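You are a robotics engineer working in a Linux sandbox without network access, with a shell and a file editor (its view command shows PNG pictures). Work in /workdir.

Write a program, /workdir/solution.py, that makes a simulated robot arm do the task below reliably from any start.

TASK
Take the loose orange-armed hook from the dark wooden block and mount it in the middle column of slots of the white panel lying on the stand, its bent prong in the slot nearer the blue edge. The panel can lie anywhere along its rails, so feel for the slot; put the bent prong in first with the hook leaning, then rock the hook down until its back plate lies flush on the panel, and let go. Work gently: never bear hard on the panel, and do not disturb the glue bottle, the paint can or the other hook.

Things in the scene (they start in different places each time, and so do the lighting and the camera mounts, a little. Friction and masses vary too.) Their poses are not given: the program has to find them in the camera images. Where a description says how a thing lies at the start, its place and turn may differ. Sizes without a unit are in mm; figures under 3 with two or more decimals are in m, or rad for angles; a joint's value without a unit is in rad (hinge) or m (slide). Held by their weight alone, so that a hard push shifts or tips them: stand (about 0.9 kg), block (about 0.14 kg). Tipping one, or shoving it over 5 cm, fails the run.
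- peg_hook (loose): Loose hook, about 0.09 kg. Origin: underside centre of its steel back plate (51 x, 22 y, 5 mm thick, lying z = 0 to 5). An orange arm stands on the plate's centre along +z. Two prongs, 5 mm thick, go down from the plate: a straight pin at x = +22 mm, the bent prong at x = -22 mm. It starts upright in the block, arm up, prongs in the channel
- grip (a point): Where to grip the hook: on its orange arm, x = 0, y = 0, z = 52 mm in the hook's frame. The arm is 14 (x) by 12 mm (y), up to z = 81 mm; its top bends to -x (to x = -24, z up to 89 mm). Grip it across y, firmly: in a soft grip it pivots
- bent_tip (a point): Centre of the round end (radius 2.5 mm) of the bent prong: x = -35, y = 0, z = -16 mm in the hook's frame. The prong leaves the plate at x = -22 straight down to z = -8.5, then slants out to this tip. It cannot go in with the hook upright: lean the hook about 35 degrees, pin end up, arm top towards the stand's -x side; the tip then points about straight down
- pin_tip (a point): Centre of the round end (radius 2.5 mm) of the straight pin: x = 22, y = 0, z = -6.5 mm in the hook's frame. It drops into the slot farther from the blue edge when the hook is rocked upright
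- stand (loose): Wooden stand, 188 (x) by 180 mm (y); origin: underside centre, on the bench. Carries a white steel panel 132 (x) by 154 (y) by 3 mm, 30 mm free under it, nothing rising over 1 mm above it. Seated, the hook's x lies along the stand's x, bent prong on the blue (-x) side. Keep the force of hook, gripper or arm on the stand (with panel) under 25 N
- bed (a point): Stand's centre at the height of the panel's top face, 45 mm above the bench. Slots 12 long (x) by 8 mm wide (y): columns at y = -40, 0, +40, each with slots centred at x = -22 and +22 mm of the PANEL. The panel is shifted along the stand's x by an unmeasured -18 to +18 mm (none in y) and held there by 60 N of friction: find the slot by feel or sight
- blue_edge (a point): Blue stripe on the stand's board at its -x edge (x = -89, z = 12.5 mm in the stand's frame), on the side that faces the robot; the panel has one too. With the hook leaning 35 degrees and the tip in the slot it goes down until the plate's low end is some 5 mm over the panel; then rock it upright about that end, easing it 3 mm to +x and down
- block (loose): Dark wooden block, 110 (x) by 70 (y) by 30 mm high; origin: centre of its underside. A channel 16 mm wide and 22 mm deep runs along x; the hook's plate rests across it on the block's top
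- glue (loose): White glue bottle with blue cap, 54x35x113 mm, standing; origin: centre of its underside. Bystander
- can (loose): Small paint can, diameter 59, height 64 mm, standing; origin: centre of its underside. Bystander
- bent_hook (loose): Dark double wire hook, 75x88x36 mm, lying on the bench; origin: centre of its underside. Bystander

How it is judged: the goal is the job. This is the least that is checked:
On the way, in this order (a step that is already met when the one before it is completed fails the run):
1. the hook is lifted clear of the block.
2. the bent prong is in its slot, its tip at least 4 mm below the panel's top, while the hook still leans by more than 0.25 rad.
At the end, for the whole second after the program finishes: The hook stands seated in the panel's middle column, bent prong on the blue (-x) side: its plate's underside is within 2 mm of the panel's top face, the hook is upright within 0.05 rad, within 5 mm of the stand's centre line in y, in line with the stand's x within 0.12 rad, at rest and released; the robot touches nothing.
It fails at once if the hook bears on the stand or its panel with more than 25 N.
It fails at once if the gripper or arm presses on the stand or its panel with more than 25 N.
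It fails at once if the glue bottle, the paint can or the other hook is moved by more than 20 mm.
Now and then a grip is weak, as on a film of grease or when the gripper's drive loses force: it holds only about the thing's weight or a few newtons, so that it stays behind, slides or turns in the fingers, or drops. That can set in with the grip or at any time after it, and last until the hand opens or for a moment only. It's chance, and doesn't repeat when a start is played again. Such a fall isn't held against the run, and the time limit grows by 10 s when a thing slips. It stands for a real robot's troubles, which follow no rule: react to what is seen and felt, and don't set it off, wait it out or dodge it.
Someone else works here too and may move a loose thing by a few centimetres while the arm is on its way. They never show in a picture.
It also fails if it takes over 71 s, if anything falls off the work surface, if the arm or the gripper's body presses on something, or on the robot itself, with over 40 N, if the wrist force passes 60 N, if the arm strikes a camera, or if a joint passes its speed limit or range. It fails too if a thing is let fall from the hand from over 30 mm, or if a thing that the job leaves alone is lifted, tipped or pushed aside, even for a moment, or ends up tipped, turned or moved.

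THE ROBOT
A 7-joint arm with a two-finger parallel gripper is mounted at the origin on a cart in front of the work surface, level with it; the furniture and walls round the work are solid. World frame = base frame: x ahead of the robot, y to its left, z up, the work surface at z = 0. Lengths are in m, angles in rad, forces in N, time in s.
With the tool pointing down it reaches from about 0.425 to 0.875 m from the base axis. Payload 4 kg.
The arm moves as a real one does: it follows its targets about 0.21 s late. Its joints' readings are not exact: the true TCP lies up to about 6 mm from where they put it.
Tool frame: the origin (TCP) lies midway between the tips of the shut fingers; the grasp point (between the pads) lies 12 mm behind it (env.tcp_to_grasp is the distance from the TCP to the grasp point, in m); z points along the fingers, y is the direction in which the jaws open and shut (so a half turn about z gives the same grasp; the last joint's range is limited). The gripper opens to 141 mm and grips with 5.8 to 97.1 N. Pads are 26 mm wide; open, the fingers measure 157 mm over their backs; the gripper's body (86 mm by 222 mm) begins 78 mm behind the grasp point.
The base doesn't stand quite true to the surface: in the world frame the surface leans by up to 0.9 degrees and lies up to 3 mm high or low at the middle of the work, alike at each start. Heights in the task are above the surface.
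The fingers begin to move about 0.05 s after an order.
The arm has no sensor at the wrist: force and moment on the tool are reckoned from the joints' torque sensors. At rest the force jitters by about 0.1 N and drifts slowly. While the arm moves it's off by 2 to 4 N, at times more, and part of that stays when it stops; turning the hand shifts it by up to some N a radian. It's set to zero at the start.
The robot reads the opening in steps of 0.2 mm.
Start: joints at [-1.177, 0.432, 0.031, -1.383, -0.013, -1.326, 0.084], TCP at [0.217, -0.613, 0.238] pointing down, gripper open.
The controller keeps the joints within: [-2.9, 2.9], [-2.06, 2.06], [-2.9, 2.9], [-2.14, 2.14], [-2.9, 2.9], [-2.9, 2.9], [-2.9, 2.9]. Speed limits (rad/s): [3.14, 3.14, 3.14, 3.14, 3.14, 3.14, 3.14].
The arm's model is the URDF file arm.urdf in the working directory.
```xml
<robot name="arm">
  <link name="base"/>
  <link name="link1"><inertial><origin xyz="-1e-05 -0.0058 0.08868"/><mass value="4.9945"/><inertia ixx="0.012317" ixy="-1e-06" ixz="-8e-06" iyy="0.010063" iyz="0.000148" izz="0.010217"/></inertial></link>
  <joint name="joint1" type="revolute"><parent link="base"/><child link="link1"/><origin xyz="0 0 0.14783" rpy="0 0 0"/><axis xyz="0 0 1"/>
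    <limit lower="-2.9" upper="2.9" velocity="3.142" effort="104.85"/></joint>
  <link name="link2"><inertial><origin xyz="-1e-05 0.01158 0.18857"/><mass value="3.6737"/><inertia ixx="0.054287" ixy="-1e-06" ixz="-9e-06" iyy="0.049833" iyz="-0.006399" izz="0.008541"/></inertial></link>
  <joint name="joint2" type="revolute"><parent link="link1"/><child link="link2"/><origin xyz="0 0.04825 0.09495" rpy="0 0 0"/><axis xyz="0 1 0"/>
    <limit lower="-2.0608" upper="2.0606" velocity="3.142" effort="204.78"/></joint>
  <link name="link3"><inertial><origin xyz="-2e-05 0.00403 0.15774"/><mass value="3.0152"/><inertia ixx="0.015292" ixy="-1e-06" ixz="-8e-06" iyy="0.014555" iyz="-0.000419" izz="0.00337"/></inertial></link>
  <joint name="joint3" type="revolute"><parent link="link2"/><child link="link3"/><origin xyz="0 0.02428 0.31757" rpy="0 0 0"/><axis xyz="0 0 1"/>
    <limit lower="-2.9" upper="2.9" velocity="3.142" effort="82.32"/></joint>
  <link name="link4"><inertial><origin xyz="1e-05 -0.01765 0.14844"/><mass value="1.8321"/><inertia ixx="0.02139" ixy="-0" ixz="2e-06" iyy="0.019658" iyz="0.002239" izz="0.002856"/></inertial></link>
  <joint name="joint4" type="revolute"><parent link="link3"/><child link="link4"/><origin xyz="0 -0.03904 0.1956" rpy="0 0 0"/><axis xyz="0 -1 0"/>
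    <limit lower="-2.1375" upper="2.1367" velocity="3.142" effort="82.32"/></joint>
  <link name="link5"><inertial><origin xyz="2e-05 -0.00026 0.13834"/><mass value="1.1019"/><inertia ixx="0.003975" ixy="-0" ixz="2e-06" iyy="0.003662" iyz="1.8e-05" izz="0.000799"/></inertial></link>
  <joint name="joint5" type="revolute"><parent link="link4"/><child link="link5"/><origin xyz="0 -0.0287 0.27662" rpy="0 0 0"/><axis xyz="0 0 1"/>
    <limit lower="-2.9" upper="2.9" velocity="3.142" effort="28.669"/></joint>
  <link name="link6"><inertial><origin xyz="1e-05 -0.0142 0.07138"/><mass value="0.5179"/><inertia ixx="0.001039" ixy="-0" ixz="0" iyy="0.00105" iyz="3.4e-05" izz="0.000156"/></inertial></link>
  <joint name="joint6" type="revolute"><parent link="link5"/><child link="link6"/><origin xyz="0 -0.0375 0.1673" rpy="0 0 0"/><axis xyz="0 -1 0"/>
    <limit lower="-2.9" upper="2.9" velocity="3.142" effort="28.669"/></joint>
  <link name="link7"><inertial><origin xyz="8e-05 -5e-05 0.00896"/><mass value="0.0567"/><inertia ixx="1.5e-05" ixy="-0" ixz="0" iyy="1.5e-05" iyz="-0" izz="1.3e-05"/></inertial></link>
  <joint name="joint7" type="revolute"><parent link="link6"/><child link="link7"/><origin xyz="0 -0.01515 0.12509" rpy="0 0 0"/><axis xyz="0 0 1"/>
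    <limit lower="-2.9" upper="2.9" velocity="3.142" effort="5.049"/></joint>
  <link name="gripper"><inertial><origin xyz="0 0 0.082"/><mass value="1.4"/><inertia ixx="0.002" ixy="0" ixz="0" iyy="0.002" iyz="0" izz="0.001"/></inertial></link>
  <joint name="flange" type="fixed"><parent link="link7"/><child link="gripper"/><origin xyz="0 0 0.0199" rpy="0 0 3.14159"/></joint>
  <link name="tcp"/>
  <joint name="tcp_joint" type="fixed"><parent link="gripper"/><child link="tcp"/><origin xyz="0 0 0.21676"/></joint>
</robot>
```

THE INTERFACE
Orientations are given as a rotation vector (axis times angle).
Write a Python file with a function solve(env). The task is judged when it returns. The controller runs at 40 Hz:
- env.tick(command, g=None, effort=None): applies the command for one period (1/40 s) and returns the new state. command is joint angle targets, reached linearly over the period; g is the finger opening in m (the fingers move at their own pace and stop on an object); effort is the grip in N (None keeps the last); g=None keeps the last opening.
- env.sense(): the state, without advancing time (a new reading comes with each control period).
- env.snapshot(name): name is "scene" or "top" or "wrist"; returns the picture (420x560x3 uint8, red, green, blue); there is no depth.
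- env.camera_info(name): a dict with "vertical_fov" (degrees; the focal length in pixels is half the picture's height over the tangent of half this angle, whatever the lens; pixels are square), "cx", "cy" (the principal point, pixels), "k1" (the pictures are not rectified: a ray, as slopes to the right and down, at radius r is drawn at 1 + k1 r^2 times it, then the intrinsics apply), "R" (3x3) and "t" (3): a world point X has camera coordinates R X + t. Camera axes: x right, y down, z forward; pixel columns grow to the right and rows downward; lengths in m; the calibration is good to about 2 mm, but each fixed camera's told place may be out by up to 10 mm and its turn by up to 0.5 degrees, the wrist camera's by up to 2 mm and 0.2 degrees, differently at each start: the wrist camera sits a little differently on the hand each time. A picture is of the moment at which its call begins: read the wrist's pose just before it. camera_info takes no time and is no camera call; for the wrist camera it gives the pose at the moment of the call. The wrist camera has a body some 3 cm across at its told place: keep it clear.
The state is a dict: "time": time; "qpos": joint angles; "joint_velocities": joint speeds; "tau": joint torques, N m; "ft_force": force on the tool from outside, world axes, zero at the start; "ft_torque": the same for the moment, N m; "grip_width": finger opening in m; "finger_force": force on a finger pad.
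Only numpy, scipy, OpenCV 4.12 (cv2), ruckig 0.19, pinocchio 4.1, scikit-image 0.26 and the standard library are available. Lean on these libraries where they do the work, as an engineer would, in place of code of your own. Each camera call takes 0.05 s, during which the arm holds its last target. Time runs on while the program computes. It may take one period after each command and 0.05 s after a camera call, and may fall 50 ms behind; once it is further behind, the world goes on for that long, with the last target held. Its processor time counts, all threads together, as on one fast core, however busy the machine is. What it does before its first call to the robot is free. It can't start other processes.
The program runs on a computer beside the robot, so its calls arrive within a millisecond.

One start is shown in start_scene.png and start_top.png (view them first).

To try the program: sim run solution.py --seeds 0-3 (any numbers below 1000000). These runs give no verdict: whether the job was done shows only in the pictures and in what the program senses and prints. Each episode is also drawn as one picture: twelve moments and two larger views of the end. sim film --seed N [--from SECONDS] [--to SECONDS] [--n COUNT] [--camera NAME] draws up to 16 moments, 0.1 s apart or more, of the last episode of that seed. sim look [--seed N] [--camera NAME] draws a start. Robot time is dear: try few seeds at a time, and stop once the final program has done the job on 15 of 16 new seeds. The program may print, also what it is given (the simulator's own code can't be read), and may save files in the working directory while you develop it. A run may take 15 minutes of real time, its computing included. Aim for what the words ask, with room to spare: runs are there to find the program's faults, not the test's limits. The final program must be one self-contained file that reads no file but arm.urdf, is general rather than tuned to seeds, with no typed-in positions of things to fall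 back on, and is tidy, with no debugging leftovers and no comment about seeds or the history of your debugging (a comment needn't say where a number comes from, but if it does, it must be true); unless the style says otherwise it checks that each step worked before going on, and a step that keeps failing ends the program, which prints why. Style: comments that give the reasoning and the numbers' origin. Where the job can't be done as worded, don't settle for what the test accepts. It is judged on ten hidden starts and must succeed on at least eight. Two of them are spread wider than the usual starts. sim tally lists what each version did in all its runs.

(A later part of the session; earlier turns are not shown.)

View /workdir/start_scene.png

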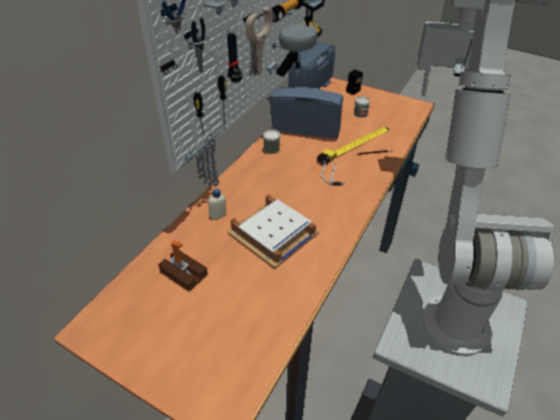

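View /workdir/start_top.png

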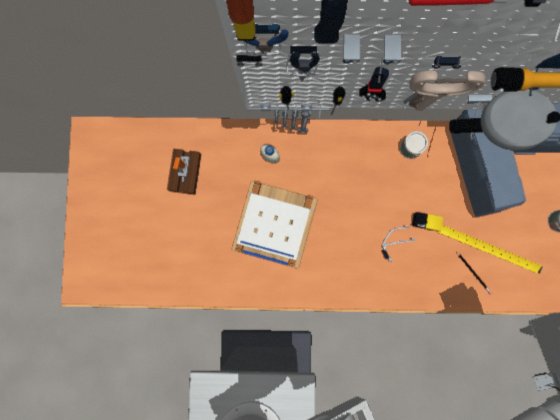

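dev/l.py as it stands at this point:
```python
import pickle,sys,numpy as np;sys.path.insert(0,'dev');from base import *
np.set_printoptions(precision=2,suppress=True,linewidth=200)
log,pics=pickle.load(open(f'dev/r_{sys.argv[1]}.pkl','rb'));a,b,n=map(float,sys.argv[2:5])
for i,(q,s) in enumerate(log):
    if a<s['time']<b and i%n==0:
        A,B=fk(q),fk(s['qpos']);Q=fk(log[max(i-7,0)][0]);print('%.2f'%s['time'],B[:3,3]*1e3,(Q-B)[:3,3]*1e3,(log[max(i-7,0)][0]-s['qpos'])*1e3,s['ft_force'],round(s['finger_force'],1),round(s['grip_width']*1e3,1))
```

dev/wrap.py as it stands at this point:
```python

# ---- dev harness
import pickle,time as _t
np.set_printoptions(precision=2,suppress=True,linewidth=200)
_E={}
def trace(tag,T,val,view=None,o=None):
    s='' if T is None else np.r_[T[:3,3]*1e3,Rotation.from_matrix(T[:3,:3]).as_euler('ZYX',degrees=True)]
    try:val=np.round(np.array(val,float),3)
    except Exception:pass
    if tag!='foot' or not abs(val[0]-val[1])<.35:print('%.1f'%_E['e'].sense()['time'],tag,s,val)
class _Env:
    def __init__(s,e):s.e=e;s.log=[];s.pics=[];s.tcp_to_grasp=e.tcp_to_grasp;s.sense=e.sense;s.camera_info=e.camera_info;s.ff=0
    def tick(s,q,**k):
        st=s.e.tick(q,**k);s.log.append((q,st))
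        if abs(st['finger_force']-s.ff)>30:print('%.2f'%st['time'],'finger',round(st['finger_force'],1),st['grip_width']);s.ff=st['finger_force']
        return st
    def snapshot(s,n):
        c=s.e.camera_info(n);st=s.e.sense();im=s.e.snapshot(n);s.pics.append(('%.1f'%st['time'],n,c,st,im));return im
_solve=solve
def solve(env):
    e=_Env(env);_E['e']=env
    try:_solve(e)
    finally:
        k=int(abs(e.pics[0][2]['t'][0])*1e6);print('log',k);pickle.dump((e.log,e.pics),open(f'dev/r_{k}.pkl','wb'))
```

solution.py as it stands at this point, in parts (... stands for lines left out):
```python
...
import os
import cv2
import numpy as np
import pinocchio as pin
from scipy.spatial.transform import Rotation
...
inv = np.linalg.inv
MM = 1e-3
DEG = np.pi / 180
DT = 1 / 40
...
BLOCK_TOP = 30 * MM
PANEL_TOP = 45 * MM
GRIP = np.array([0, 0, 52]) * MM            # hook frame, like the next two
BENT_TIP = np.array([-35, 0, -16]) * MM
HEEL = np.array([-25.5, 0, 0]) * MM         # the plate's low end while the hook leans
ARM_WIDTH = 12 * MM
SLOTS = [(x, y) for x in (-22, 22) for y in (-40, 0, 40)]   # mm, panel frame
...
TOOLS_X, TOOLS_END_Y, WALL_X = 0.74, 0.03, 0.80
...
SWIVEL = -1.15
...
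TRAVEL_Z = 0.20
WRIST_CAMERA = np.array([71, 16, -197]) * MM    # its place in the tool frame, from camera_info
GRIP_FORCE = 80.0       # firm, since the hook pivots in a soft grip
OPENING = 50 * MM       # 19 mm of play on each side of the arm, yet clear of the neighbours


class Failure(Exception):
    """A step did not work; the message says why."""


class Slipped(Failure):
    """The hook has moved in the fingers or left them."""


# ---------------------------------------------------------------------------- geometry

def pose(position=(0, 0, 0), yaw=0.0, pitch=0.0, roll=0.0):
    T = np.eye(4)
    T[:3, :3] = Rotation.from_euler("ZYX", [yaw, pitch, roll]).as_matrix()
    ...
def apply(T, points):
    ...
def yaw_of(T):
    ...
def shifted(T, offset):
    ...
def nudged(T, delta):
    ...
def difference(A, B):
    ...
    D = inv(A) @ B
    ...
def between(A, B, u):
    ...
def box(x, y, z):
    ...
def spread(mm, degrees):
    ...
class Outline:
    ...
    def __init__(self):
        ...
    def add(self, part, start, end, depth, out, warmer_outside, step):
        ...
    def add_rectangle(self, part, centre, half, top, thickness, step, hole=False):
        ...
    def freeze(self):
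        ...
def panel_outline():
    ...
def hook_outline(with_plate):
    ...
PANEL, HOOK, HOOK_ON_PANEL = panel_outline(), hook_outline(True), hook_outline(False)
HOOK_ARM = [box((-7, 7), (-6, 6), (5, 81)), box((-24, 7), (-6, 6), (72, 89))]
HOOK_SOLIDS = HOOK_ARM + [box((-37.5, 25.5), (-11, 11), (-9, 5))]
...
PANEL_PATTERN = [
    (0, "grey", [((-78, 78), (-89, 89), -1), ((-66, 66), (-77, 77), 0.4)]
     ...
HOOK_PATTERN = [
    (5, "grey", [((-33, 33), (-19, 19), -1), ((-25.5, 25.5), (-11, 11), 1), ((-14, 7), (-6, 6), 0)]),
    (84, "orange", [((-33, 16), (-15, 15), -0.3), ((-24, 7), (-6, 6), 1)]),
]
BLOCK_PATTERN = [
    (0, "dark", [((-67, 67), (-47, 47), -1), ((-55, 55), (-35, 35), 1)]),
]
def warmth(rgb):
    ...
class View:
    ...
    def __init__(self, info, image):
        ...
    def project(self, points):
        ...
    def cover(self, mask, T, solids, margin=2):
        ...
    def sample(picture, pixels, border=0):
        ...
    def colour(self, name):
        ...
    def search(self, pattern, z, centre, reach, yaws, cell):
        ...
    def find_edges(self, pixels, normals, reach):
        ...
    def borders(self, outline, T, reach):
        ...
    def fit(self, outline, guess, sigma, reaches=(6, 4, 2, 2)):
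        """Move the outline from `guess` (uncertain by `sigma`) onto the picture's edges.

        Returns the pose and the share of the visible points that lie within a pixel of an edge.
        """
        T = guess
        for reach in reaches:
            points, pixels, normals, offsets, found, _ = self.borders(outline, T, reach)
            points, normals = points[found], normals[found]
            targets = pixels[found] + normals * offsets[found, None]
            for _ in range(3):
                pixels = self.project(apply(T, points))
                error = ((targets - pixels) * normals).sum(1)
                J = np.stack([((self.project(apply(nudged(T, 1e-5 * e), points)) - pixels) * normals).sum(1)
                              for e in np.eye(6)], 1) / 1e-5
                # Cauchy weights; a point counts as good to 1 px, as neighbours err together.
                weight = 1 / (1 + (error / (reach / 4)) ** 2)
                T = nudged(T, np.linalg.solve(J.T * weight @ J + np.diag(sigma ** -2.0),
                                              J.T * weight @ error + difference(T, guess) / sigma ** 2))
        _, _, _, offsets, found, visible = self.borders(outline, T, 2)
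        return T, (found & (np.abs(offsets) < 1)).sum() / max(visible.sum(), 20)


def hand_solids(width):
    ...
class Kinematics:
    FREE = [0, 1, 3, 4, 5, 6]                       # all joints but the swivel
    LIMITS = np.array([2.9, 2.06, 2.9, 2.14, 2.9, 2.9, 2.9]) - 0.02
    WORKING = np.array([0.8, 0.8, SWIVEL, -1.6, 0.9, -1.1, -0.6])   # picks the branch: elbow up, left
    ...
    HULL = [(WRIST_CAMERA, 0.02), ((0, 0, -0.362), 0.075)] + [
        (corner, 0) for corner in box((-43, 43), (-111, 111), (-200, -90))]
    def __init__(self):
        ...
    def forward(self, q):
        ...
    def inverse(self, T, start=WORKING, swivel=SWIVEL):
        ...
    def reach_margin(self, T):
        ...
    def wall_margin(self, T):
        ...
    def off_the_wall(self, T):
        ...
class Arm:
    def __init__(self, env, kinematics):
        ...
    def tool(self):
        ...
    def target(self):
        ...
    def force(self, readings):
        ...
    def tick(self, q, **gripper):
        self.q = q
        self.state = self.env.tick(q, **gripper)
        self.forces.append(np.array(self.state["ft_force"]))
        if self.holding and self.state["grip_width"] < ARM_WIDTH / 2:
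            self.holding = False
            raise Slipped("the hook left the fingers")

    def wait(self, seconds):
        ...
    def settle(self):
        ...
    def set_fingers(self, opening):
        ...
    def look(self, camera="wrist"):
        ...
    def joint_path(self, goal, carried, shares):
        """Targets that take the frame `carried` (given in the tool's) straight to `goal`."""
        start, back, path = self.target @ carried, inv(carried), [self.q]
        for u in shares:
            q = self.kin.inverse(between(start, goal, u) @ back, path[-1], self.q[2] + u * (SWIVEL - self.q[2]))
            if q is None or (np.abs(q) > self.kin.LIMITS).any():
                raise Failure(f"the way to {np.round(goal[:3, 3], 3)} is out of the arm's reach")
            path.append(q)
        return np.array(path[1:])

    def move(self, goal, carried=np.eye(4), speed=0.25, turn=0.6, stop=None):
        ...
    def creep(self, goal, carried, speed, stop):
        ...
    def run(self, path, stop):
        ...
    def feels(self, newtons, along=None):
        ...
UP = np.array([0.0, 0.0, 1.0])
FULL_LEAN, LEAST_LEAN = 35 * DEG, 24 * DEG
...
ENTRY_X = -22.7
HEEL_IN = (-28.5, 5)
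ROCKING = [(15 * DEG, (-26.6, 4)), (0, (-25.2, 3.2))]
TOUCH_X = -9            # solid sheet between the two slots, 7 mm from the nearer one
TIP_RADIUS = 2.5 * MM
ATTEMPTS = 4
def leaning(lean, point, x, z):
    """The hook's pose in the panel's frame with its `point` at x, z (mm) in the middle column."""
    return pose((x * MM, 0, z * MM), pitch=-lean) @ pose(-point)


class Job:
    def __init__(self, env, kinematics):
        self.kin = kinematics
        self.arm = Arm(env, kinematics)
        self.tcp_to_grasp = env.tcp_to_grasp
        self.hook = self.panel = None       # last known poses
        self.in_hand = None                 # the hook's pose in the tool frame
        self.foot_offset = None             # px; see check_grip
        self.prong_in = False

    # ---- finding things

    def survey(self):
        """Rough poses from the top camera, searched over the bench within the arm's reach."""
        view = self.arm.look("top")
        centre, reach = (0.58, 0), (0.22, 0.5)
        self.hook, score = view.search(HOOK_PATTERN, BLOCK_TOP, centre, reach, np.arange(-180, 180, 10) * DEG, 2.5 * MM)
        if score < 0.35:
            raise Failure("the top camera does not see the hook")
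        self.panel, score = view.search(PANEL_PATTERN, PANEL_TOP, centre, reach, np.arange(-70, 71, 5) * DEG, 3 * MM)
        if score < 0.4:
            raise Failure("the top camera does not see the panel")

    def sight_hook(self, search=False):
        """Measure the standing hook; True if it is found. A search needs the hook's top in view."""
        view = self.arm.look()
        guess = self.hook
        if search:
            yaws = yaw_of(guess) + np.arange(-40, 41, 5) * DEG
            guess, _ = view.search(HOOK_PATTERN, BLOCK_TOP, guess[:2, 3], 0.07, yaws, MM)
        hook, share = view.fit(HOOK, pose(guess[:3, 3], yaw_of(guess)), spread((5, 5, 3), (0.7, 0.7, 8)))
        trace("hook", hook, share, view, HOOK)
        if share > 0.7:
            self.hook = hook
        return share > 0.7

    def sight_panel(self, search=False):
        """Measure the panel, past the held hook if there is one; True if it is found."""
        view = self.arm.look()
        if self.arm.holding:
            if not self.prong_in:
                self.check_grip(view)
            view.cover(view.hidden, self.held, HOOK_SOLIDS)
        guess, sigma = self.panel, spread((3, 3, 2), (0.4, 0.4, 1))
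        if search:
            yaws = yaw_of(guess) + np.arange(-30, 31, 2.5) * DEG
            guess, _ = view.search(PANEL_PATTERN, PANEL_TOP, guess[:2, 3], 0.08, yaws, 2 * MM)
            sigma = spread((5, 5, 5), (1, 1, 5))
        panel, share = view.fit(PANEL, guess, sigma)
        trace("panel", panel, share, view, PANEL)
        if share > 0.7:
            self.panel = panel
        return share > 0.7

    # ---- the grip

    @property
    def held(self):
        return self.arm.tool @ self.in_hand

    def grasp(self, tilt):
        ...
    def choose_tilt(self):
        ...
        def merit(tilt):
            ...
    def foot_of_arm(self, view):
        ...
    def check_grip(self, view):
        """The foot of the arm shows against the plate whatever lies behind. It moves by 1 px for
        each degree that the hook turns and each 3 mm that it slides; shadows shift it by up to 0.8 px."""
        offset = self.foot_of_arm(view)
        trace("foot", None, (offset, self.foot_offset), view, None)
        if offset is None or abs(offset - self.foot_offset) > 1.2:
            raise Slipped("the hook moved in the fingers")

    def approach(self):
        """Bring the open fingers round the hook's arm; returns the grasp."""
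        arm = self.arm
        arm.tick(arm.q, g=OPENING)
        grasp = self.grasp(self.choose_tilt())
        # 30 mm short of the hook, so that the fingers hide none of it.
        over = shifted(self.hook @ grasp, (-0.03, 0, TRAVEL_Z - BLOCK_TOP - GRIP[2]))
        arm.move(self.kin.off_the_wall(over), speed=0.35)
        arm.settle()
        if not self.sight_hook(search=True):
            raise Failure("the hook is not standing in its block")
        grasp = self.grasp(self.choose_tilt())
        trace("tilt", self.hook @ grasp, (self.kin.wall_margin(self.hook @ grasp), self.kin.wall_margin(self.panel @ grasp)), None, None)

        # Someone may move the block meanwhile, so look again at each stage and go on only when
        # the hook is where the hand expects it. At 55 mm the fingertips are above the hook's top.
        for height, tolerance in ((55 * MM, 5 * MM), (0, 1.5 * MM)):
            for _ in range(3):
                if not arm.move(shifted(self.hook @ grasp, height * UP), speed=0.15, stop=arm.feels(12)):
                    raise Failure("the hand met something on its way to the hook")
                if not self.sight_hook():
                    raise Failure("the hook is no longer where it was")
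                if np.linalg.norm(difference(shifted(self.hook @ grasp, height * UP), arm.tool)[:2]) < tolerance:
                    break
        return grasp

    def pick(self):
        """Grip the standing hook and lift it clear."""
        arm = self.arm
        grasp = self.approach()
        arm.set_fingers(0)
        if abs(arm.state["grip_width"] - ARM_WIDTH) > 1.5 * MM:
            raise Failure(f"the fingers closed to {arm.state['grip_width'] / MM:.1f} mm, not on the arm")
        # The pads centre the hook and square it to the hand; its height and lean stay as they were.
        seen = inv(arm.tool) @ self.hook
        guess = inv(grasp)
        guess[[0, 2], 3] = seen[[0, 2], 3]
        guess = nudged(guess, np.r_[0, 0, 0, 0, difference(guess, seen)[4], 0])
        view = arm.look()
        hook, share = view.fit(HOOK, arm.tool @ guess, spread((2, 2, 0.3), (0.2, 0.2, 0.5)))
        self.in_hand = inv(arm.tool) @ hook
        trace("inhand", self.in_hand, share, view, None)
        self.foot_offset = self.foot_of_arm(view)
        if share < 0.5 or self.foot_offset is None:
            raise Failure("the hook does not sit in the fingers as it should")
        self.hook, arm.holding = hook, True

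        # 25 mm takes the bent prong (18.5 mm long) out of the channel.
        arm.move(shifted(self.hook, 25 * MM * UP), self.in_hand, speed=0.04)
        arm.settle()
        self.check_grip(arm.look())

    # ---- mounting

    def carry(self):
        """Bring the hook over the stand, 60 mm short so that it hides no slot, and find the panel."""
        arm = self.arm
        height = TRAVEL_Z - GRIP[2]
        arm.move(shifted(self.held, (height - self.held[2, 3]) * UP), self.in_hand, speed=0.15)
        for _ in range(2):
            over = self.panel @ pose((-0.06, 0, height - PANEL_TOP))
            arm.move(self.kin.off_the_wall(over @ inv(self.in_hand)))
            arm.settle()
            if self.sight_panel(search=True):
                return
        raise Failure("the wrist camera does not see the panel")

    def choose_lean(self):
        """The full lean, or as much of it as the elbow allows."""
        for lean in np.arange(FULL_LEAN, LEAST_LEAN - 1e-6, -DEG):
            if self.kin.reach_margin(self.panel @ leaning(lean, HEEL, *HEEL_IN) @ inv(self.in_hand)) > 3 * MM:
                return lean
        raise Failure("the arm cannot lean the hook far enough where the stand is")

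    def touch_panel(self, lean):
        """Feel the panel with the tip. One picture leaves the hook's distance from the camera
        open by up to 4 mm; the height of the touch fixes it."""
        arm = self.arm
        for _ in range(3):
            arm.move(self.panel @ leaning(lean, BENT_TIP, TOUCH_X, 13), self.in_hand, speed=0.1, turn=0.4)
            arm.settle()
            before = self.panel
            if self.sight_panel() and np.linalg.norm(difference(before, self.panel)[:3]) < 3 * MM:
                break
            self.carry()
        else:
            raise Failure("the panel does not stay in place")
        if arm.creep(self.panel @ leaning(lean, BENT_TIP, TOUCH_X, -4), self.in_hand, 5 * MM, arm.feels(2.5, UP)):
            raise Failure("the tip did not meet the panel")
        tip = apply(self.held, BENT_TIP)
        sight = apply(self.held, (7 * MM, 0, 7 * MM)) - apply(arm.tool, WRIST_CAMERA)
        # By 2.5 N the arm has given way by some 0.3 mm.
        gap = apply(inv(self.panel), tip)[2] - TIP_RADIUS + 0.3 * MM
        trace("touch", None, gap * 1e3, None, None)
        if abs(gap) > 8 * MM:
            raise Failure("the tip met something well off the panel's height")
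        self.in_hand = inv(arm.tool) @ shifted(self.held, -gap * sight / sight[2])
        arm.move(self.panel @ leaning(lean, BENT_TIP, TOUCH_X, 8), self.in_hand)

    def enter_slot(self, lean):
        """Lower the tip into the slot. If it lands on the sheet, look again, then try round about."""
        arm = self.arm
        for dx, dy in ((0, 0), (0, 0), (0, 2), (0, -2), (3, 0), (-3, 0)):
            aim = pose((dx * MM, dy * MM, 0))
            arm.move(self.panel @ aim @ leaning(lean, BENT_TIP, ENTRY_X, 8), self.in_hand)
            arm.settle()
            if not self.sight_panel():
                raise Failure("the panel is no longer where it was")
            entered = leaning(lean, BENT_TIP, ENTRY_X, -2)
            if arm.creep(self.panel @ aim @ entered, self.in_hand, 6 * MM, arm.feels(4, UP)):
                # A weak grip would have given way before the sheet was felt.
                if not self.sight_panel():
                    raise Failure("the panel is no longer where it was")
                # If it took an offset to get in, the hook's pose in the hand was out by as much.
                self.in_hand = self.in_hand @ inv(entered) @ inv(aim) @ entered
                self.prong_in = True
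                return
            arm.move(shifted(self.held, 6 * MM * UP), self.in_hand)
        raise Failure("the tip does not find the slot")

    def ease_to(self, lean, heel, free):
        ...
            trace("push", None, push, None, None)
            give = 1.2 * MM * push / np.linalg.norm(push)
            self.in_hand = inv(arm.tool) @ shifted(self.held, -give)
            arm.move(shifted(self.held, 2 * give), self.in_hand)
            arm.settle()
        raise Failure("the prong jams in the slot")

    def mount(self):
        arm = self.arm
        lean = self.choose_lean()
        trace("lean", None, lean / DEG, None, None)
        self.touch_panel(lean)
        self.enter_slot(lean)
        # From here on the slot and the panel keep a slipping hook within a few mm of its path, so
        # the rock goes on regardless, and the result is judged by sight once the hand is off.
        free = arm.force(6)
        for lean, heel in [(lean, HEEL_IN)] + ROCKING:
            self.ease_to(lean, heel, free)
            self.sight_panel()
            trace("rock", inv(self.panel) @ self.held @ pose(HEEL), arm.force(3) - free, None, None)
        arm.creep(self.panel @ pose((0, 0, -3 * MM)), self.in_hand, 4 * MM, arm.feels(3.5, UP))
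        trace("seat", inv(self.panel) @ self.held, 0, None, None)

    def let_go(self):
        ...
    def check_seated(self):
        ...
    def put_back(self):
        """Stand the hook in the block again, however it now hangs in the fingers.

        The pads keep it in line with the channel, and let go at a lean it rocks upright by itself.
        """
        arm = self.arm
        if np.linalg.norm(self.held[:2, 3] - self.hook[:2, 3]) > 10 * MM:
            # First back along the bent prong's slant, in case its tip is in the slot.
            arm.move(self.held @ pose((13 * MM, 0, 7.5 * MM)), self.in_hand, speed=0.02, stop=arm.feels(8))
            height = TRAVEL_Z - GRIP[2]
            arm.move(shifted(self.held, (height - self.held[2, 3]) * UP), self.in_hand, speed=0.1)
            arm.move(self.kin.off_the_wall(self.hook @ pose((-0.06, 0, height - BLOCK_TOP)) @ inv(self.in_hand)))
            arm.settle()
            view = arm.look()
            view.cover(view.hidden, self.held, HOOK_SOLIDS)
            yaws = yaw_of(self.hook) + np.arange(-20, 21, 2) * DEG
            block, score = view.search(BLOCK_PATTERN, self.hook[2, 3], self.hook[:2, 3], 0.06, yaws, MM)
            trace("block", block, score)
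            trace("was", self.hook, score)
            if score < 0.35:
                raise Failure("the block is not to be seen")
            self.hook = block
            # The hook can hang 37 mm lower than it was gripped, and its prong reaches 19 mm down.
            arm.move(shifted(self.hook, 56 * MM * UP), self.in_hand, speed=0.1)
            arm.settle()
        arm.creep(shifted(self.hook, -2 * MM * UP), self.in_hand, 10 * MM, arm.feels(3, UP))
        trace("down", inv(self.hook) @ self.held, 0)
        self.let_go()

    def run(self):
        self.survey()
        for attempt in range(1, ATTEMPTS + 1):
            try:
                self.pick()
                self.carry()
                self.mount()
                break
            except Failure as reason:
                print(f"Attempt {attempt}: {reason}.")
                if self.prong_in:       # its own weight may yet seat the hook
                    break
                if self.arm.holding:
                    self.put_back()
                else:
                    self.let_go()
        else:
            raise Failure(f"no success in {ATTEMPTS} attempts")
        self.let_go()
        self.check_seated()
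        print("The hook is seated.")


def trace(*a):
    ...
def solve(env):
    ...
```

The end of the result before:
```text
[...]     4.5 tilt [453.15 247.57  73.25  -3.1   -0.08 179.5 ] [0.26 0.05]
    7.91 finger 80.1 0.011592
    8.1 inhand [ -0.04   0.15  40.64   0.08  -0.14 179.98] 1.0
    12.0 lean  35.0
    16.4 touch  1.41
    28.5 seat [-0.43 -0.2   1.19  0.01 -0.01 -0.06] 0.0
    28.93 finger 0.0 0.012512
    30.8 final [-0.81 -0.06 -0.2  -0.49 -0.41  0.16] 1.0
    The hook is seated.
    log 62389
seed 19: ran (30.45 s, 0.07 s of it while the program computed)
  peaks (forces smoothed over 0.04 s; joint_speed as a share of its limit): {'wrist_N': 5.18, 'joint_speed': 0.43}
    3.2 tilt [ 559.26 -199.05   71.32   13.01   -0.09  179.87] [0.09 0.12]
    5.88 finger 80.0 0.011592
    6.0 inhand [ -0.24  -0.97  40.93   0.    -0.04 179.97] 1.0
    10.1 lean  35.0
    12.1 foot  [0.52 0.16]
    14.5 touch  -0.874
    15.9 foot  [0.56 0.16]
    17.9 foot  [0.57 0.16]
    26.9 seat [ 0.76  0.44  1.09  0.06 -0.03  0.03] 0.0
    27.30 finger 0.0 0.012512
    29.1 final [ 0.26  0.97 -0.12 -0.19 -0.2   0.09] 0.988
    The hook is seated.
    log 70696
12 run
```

```bash
cd /workdir; python3 dev/l.py 81066 8.8 24.5 8 | cut -c1-32,100-; python3 - <<'E'
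import pickle,cv2,numpy as np
log,pics=pickle.load(open(f'dev/r_81066.pkl','rb'))
print([round(s['finger_force'],1) for q,s in log if 9<s['time']<10.5])
r=[]
for p in pics[4:12]:
    im=cv2.resize(p[4][120:300,190:330,::-1],None,fx=3,fy=3,interpolation=cv2.INTER_NEAREST);cv2.putText(im,p[0],(5,30),0,1,(0,255,0),2);r.append(im)
cv2.imwrite('m.png',np.vstack([np.hstack(r[:4]),np.hstack(r[4:])]))
E
sim film --seed 3 --from 9 --to 26 --n 16
```

View /workdir/m.png

```text
8.83 [502.2   60.26 185.  ] [-0. 0.77 -2.25] 80.0 11.6
9.03 [501.77  58.87 187.61] [ 0. 1.03 -2.76] 80.0 11.6
9.23 [503.31  35.38 188.86] [-0. 1.46 -1.87] 15.5 12.0
9.43 [504.8  -11.74 189.33] [-0.[-2.55  0.38 -2.37] 15.0 12.0
9.63 [505.87 -65.44 190.4 ] [  0 ] [-1.76  0.13 -1.94] 15.0 12.0
9.83 [ 505.69 -103.4   190.64] [1] [-2.16 -1.41 -1.84] 15.0 12.0
10.03 [ 506.24 -114.8   189.9 ] .1  -0.01 -1.52] 15.0 12.0
10.28 [ 506.78 -116.03  188.69] .18 -0.19 -1.47] 15.0 12.0
10.48 [ 507.62 -116.48  188.38] .8  -0.04 -1.54] 15.0 12.0
10.68 [ 509.7  -116.37  185.22] .13 -0.37 -1.95] 15.0 12.0
10.88 [ 512.76 -112.78  178.55] .17 -0.39 -1.19] 15.0 12.0
11.08 [ 517.61 -105.05  166.52] 38] [-1.94 -0.19 -2.07] 15.0 12.0
11.28 [525.62 -96.28 151.48] [-0 [-2.55 -0.9  -3.  ] 15.0 12.0
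11.48 [533.01 -85.02 137.21] [-0 [-2.74  2.02 -4.  ] 15.0 12.0
11.68 [535.82 -82.8  127.34] [ 1 [-2.79 -0.08 -3.29] 15.0 12.0
11.88 [537.58 -81.99 123.6 ] [ 0 [-2.64 -0.26 -3.19] 15.0 12.0
12.08 [538.47 -83.14 123.36] [ 0 -0.18 -3.13] 15.0 12.0
12.33 [538.42 -84.9  123.28] [ 0 -0.12 -3.27] 15.0 12.0
12.53 [537.82 -86.04 123.74] [1..21 -3.29] 15.0 12.0
12.73 [539.23 -87.12 128.05] [2..03 -3.55] 15.0 12.0
12.93 [543.26 -84.3  134.11] [0..16 -3.13] 15.0 12.0
13.13 [544.63 -83.27 136.41] [0..   -3.31] 15.0 12.0
13.33 [544.86 -83.22 136.82] [0..09 -3.47] 15.0 12.0
13.53 [544.39 -83.53 138.54] [ 0 -0.21 -3.86] 15.0 12.0
13.73 [544.28 -82.91 150.88] [ 0 -0.1  -3.75] 15.0 12.0
13.93 [544.49 -82.51 169.2 ] [ 0 [-2.34  0.3  -2.09] 15.0 12.0
14.13 [544.95 -80.51 178.32] [-0 [-2.45  0.52 -2.49] 15.0 12.0
14.33 [543.89 -80.99 179.96] [ 0  0.69 -2.8 ] 15.0 12.0
14.53 [540.11 -78.14 180.96] [-0  0.39 -2.69] 15.0 12.0
14.73 [531.13 -62.22 181.77] [-1 [-3.07  0.04 -2.85] 15.0 12.0
14.93 [517.41 -38.32 184.12] [-3 [-2.47 -0.61 -2.55] 15.0 12.0
15.13 [500.21 -10.25 185.72] [-4 [-2.12 -1.1  -2.19] 15.0 12.0
15.33 [482.09  19.52 187.42] [-5 [-1.77 -0.29 -2.  ] 15.0 12.0
15.53 [465.72  44.85 189.07] [-4 [-1.17 -0.96 -2.71] 15.0 12.0
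15.73 [454.58  62.63 190.16] [-4 [-0.22 -0.06 -1.73] 15.0 12.0
15.93 [448.02  71.83 190.32] [-3 [-0.59 -0.48 -1.15] 15.0 12.0
16.13 [445.03  73.77 189.98] [-1 -0.95 -1.72] 15.0 12.0
16.38 [444.22  73.74 189.81] [-0 -0.94 -1.48] 15.0 12.0
16.58 [444.63  73.68 189.25] [-0 -0.62 -1.33] 15.0 12.0
16.78 [451.86  72.54 181.13] [ 0 -0.79 -1.25] 15.0 12.0
16.98 [471.23  68.46 161.19] [ 2  0.26 -1.93] 15.0 12.0
17.18 [491.65  62.48 139.93] [ 4  0.99 -2.09] 15.0 12.0
17.38 [501.65  58.98 129.79] [ 2  0.8  -1.35] 15.0 12.0
17.58 [503.5   60.17 127.91] [ 0  0.72 -1.43] 15.0 12.0
17.78 [503.79  60.37 127.43] [ 0  0.69 -1.41] 15.0 12.0
17.98 [504.69  60.5  126.29] [-0  0.74 -1.21] 15.0 12.0
18.18 [505.36  60.87 124.68] [-1  0.29 -1.09] 15.0 12.0
18.38 [504.42  60.74 122.27] [-0 -0.06 -0.85] 15.0 12.0
18.58 [504.04  60.5  120.08] [-0 -0.28 -1.36] 15.0 12.0
18.78 [503.94  60.26 118.03] [-0  0.09 -1.46] 15.0 12.0
18.98 [503.92  60.16 116.02] [-0  0.13 -1.39] 15.0 12.0
19.18 [503.91  60.14 114.02] [-0 -0.15 -1.49] 15.0 12.0
19.38 [503.9   60.15 112.03] [ 0 -0.28 -1.08] 15.0 12.0
19.58 [503.9   60.16 110.03] [ 0 -0.39 -1.2 ] 15.0 12.0
19.78 [503.9   60.16 108.04] [ 0 -0.5  -1.14] 15.0 12.0
19.98 [503.9   60.17 106.05] [ 0  0.25 -0.79] 15.0 12.0
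20.18 [503.9   60.17 104.05] [ 0 -0.08 -0.86] 15.0 12.0
20.38 [503.93  60.01 102.17] [-0  0.11 -1.1 ] 15.0 12.0
20.58 [503.93  60.02 100.17] [-0  0.19 -1.32] 15.0 12.0
20.78 [503.93  60.03  98.18] [-0 -0.03 -1.3 ] 15.0 12.0
20.98 [503.93  60.03  96.19] [-0  0.12 -1.49] 15.0 12.0
21.18 [503.93  60.03  94.19] [-0  0.13 -1.33] 15.0 12.0
21.38 [503.92  60.03  92.2 ] [-0 -0.21 -1.21] 15.0 12.0
21.58 [503.92  60.04  90.21] [-0 -0.27 -1.22] 15.0 12.0
21.78 [503.93  60.04  88.22] [-0 -0.2  -1.  ] 15.0 12.0
21.98 [503.92  60.04  86.22] [-0 -0.1  -0.99] 15.0 12.0
22.18 [503.92  60.04  84.23] [-0 -0.25 -1.12] 15.0 12.0
22.38 [503.92  60.05  82.24] [-0  0.02 -0.86] 15.0 12.0
22.58 [503.92  60.05  80.24] [-0 -0.04 -0.91] 15.0 12.0
22.78 [503.92  60.05  78.25] [-0  0.05 -0.96] 15.0 12.0
22.98 [503.92  60.05  76.26] [-0  0.07 -0.92] 15.0 12.0
23.18 [503.93  60.07  74.32] [-0  0.33 -0.11] 15.0 12.0
23.38 [504.05  60.04  72.47] [-0  0.16  1.4 ] 15.0 12.0
23.58 [504.1   60.03  70.6 ] [-0  0.26  0.86] 15.0 12.0
23.78 [504.03  60.04  69.98] [-0  0.49  0.96] 15.0 12.0
23.98 [504.    60.04  69.86] [-0  0.49  1.07] 15.0 12.0
24.18 [503.79  60.01  69.69] [0..37 -0.59] 0.0 14.9
24.38 [503.68  59.95  69.63] [0..51 -0.26] 0.0 41.2
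[80.0, 80.0, 80.0, 80.0, 80.0, 80.0, 33.7, 19.8, 16.5, 15.5, 15.2, 15.1, 15.0, 15.0, 15.0, 15.0, 15.0, 15.0, 15.0, 15.0, 15.0, 15.0, 15.0, 15.0, 15.0, 15.0, 15.0, 15.0, 15.0, 15.0, 15.0, 15.0, 15.0, 15.0, 15.0, 15.0, 15.0, 15.0, 15.0, 15.0, 15.0, 15.0, 15.0, 15.0, 15.0, 15.0, 15.0, 15.0, 15.0, 15.0, 15.0, 15.0, 15.0, 15.0, 15.0, 15.0, 15.0, 15.0]
picture: /workdir/pics/part_0_3.png
```

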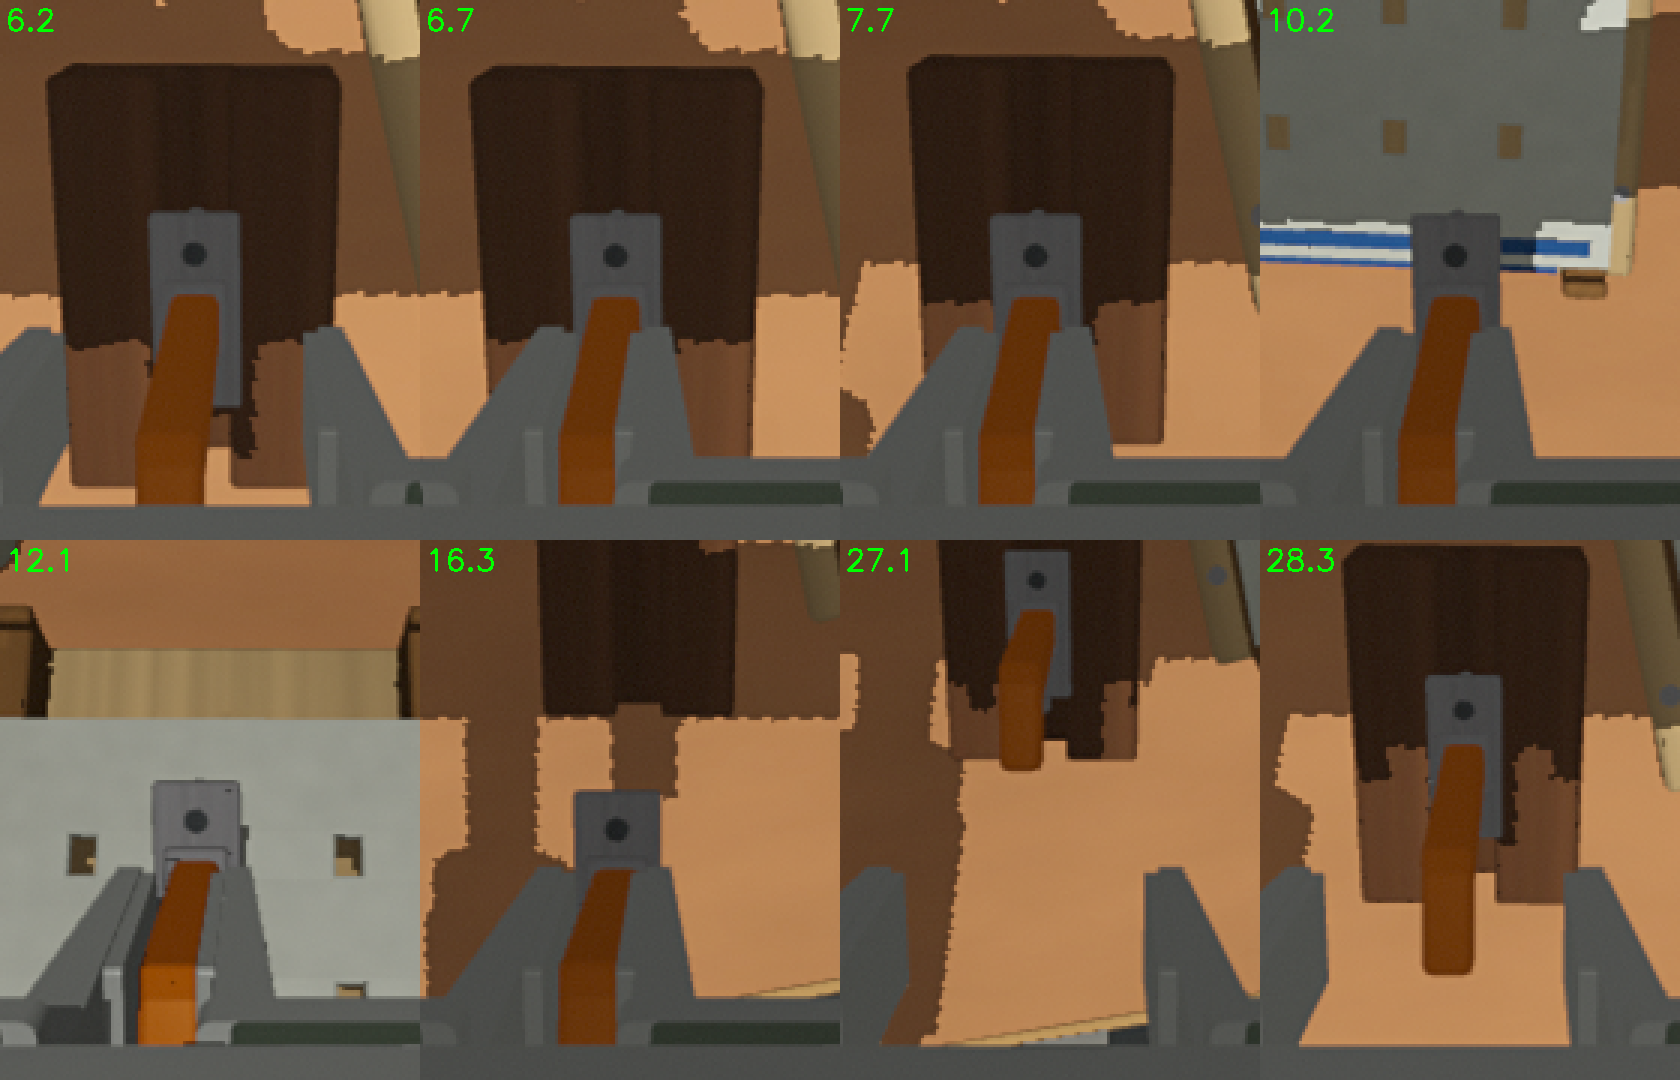

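```bash
cd /workdir; python3 - <<'E'
s=open('solution.py').read()
def rep(a,b):
    global s
    assert s.count(a)==1,a
    s=s.replace(a,b)
def span(a,b,new):
    global s
    i=s.index(a);j=s.index(b,i);s=s[:i]+new+s[j:]
rep('''class Slipped(Failure):
    """The hook has moved in the fingers or left them."""
''','''class PanelMoved(Failure):
    """The panel is not where it was last seen."""
''')
s=s.replace("raise Slipped(","raise Failure(")
rep('''        offset = self.foot_of_arm(view)
''','''        if self.arm.state["finger_force"] < GRIP_FORCE / 2:
            raise Failure("the grip has lost its force")
        offset = self.foot_of_arm(view)
''')
span("        for _ in range(3):\n            arm.move(self.panel @ leaning(lean, BENT_TIP, TOUCH_X, 13)","        if arm.creep(",'''        arm.move(self.panel @ leaning(lean, BENT_TIP, TOUCH_X, 13), self.in_hand, speed=0.1, turn=0.4)
        arm.settle()
        self.confirm_panel()
''')
rep('''            if not self.sight_panel():
                raise Failure("the panel is no longer where it was")
            entered''','''            self.confirm_panel()
            entered''')
rep('''                # A weak grip would have given way before the sheet was felt.
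                if not self.sight_panel():
                    raise Failure("the panel is no longer where it was")
''','''                # Feeling nothing proves little if the grip gave way or the stand went; look.
                self.confirm_panel()
''')
rep('''    # ---- the grip
''','''    def confirm_panel(self):
        """From one arm pose to the next the panel's measured place varies by about 1 mm."""
        before = self.panel
        if not self.sight_panel() or np.linalg.norm(difference(before, self.panel)[:3]) > 3 * MM:
            raise PanelMoved("the stand does not stay in place")

    # ---- the grip
''')
span("    def carry(self)","    def choose_lean",'''    def carry_to(self, place):
        """Lift the hook to the travelling height and bring it upright over `place`, but 60 mm
        short, so that hook and fingers hide little of what is there."""
        arm = self.arm
        height = TRAVEL_Z - GRIP[2]
        arm.move(shifted(self.held, (height - self.held[2, 3]) * UP), self.in_hand, speed=0.12)
        over = pose((place[0, 3], place[1, 3], height), yaw_of(place)) @ pose((-0.06, 0, 0))
        arm.move(self.kin.off_the_wall(over @ inv(self.in_hand)))
        arm.settle()

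    def withdraw(self):
        """Back off along the bent prong's slant, in case its tip is in a slot."""
        self.arm.move(self.held @ pose((13 * MM, 0, 7.5 * MM)), self.in_hand, speed=0.02, stop=self.arm.feels(8))

''')
span("    def mount(self)","        # From here on",'''    def insert(self):
        """Find the panel and get the tip into its slot; returns the lean."""
        for _ in range(3):
            self.carry_to(self.panel)
            if not self.sight_panel(search=True):
                continue
            lean = self.choose_lean()
            trace("lean", None, lean / DEG, None, None)
            try:
                self.touch_panel(lean)
                self.enter_slot(lean)
                return lean
            except PanelMoved:
                self.withdraw()
        raise Failure("the panel is not to be seen, or does not stay in place")

    def rock(self, lean):
        arm = self.arm
''')
span("            # First back along","            view = arm.look()",'''            self.withdraw()
            self.carry_to(self.hook)
''')
rep('''                self.carry()
                self.mount()
''','''                self.rock(self.insert())
''')
rep("self.in_hand, 10 * MM, arm.feels(3, UP)","self.in_hand, 12 * MM, arm.feels(3, UP)")
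open('solution.py','w').write(s)
E
cat > dev/sweep.py <<'E'
import sys;sys.path.insert(0,'.')
from solution import *
import io,contextlib
np.set_printoptions(precision=2,suppress=True,linewidth=200)
kin=Kinematics();rng=np.random.default_rng(int(sys.argv[1]));wide=float(sys.argv[2])
class Env:
    tcp_to_grasp=.0115
    def __init__(s):s.q=np.array([-1.177,0.432,0.031,-1.383,-0.013,-1.326,0.084]);s.w=.14;s.t=0;s.job=None;s.wall=1;s.v=0;s.q6=9;s.T=[]
    def sense(s):
        F=np.zeros(3);j=s.job
        if j and j.arm.holding:
            H=inv(j.panel)@kin.forward(s.q)@j.in_hand;tip=apply(H,BENT_TIP)
            if abs(tip[0]+.009)<.003 and abs(tip[1])<.002 and H[2,0]>.3:F[2]=max(0,.0025-tip[2])*5000
            if np.linalg.norm(H[:2,3])<.005:F[2]=max(0,-H[2,3])*5000
        return dict(qpos=s.q,ft_force=F,grip_width=s.w,finger_force=80)
    def tick(s,q,g=None,effort=None):
        s.v=max(s.v,abs(q-s.q).max()*40);s.q=q;s.t+=DT
        if g is not None:s.w=max(g,.012)
        if round(s.t/DT)%4==0:T=kin.forward(q);s.wall=min(s.wall,kin.wall_margin(T));s.q6=min(s.q6,abs(q[5]));s.T.append(T)
        return s.sense()
class V:
    def fit(s,o,g,sig):return g,1
class J(Job):
    def survey(s):pass
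    def sight_hook(s,search=False):return True
    def sight_panel(s,search=False):return True
    def foot_of_arm(s,v):return 0
    def choose_lean(s):s.lean=super().choose_lean();return s.lean
Arm.look=lambda s,c='':V()
bad=0;N=150;near=1
for i in range(N):
    while 1:
        u=rng.uniform
        b=np.array([u(.49-.05*wide,.63+.05*wide),u(-.28-.04*wide,.3+.05*wide),u(-20-20*wide,20+20*wide)]);p=np.array([u(.53-.05*wide,.67+.04*wide),u(-.24-.05*wide,.26+.05*wide),u(-20-15*wide,20+15*wide)])
        if abs(b[1]-p[1])>.16:break
    e=Env();j=J(e,kin);e.job=j;j.lean=0;j.hook=pose((*b[:2],.03),b[2]*DEG);j.panel=pose((*p[:2],.045),p[2]*DEG)
    o=io.StringIO()
    try:
        with contextlib.redirect_stdout(o):j.run()
    except Failure as f:o.write(str(f))
    # body corners and camera against tool case (x>.5,y<-.47,z<.22) and lamp
    P=np.array([apply(T,np.vstack([box((-43,43),(-111,111),(-200,-90)),WRIST_CAMERA,box((-13,13),(-35,35),(0,0))])) for T in e.T]).reshape(-1,3)
    case=np.linalg.norm(np.maximum(0,np.c_[.50-P[:,0],P[:,1]+.47,P[:,2]-.22]),axis=1).min();lamp=min((np.linalg.norm(P-[.71,-.54,.35],axis=1)-.08).min(),(np.linalg.norm(P-[.716,-.44,.27],axis=1)-.025).min())
    if o.getvalue()!='The hook is seated.\n' or e.wall<0 or j.lean<30*DEG or min(case,lamp)<.02 or e.v>2.4 or e.t>36:
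        bad+=1;print(b,p,'lean %.0f wall %.3f v %.1f q6 %.2f t %.0f case %.2f lamp %.2f'%(j.lean/DEG,e.wall,e.v,e.q6,e.t,case,lamp),o.getvalue()[:90].replace('\n',' '))
print(bad,N)
E
python3 dev/sweep.py 0 0 > s0.txt & python3 dev/sweep.py 1 1 >s1.txt; wait; cat s0.txt s1.txt
python3 - <<'E'
import pickle,cv2,numpy as np
r=[]
for k in [72510,64227,108868,81464]:
    log,pics=pickle.load(open(f'dev/r_{k}.pkl','rb'))
    r.append(cv2.resize(pics[-1][4][140:290,220:310,::-1],None,fx=5,fy=5,interpolation=cv2.INTER_NEAREST))
cv2.imwrite('m.png',np.hstack(r))
E
```

View /workdir/m.png

```text
0 150
Traceback (most recent call last):
  File "/workdir/solution.py", line 795, in run
    self.rock(self.insert())
              ~~~~~~~~~~~^^
  File "/workdir/solution.py", line 722, in insert
    lean = self.choose_lean()
  File "/workdir/dev/sweep.py", line 28, in choose_lean
    def choose_lean(s):s.lean=super().choose_lean();return s.lean
                              ~~~~~~~~~~~~~~~~~~~^^
  File "/workdir/solution.py", line 655, in choose_lean
    raise Failure("the arm cannot lean the hook far enough where the stand is")
solution.Failure: the arm cannot lean the hook far enough where the stand is

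During handling of the above exception, another exception occurred:

Traceback (most recent call last):
  File "/workdir/dev/sweep.py", line 39, in <module>
    with contextlib.redirect_stdout(o):j.run()
                                       ~~~~~^^
  File "/workdir/solution.py", line 802, in run
    self.put_back()
    ~~~~~~~~~~~~~^^
  File "/workdir/solution.py", line 775, in put_back
    view.cover(view.hidden, self.held, HOOK_SOLIDS)
    ^^^^^^^^^^
AttributeError: 'V' object has no attribute 'cover'
```

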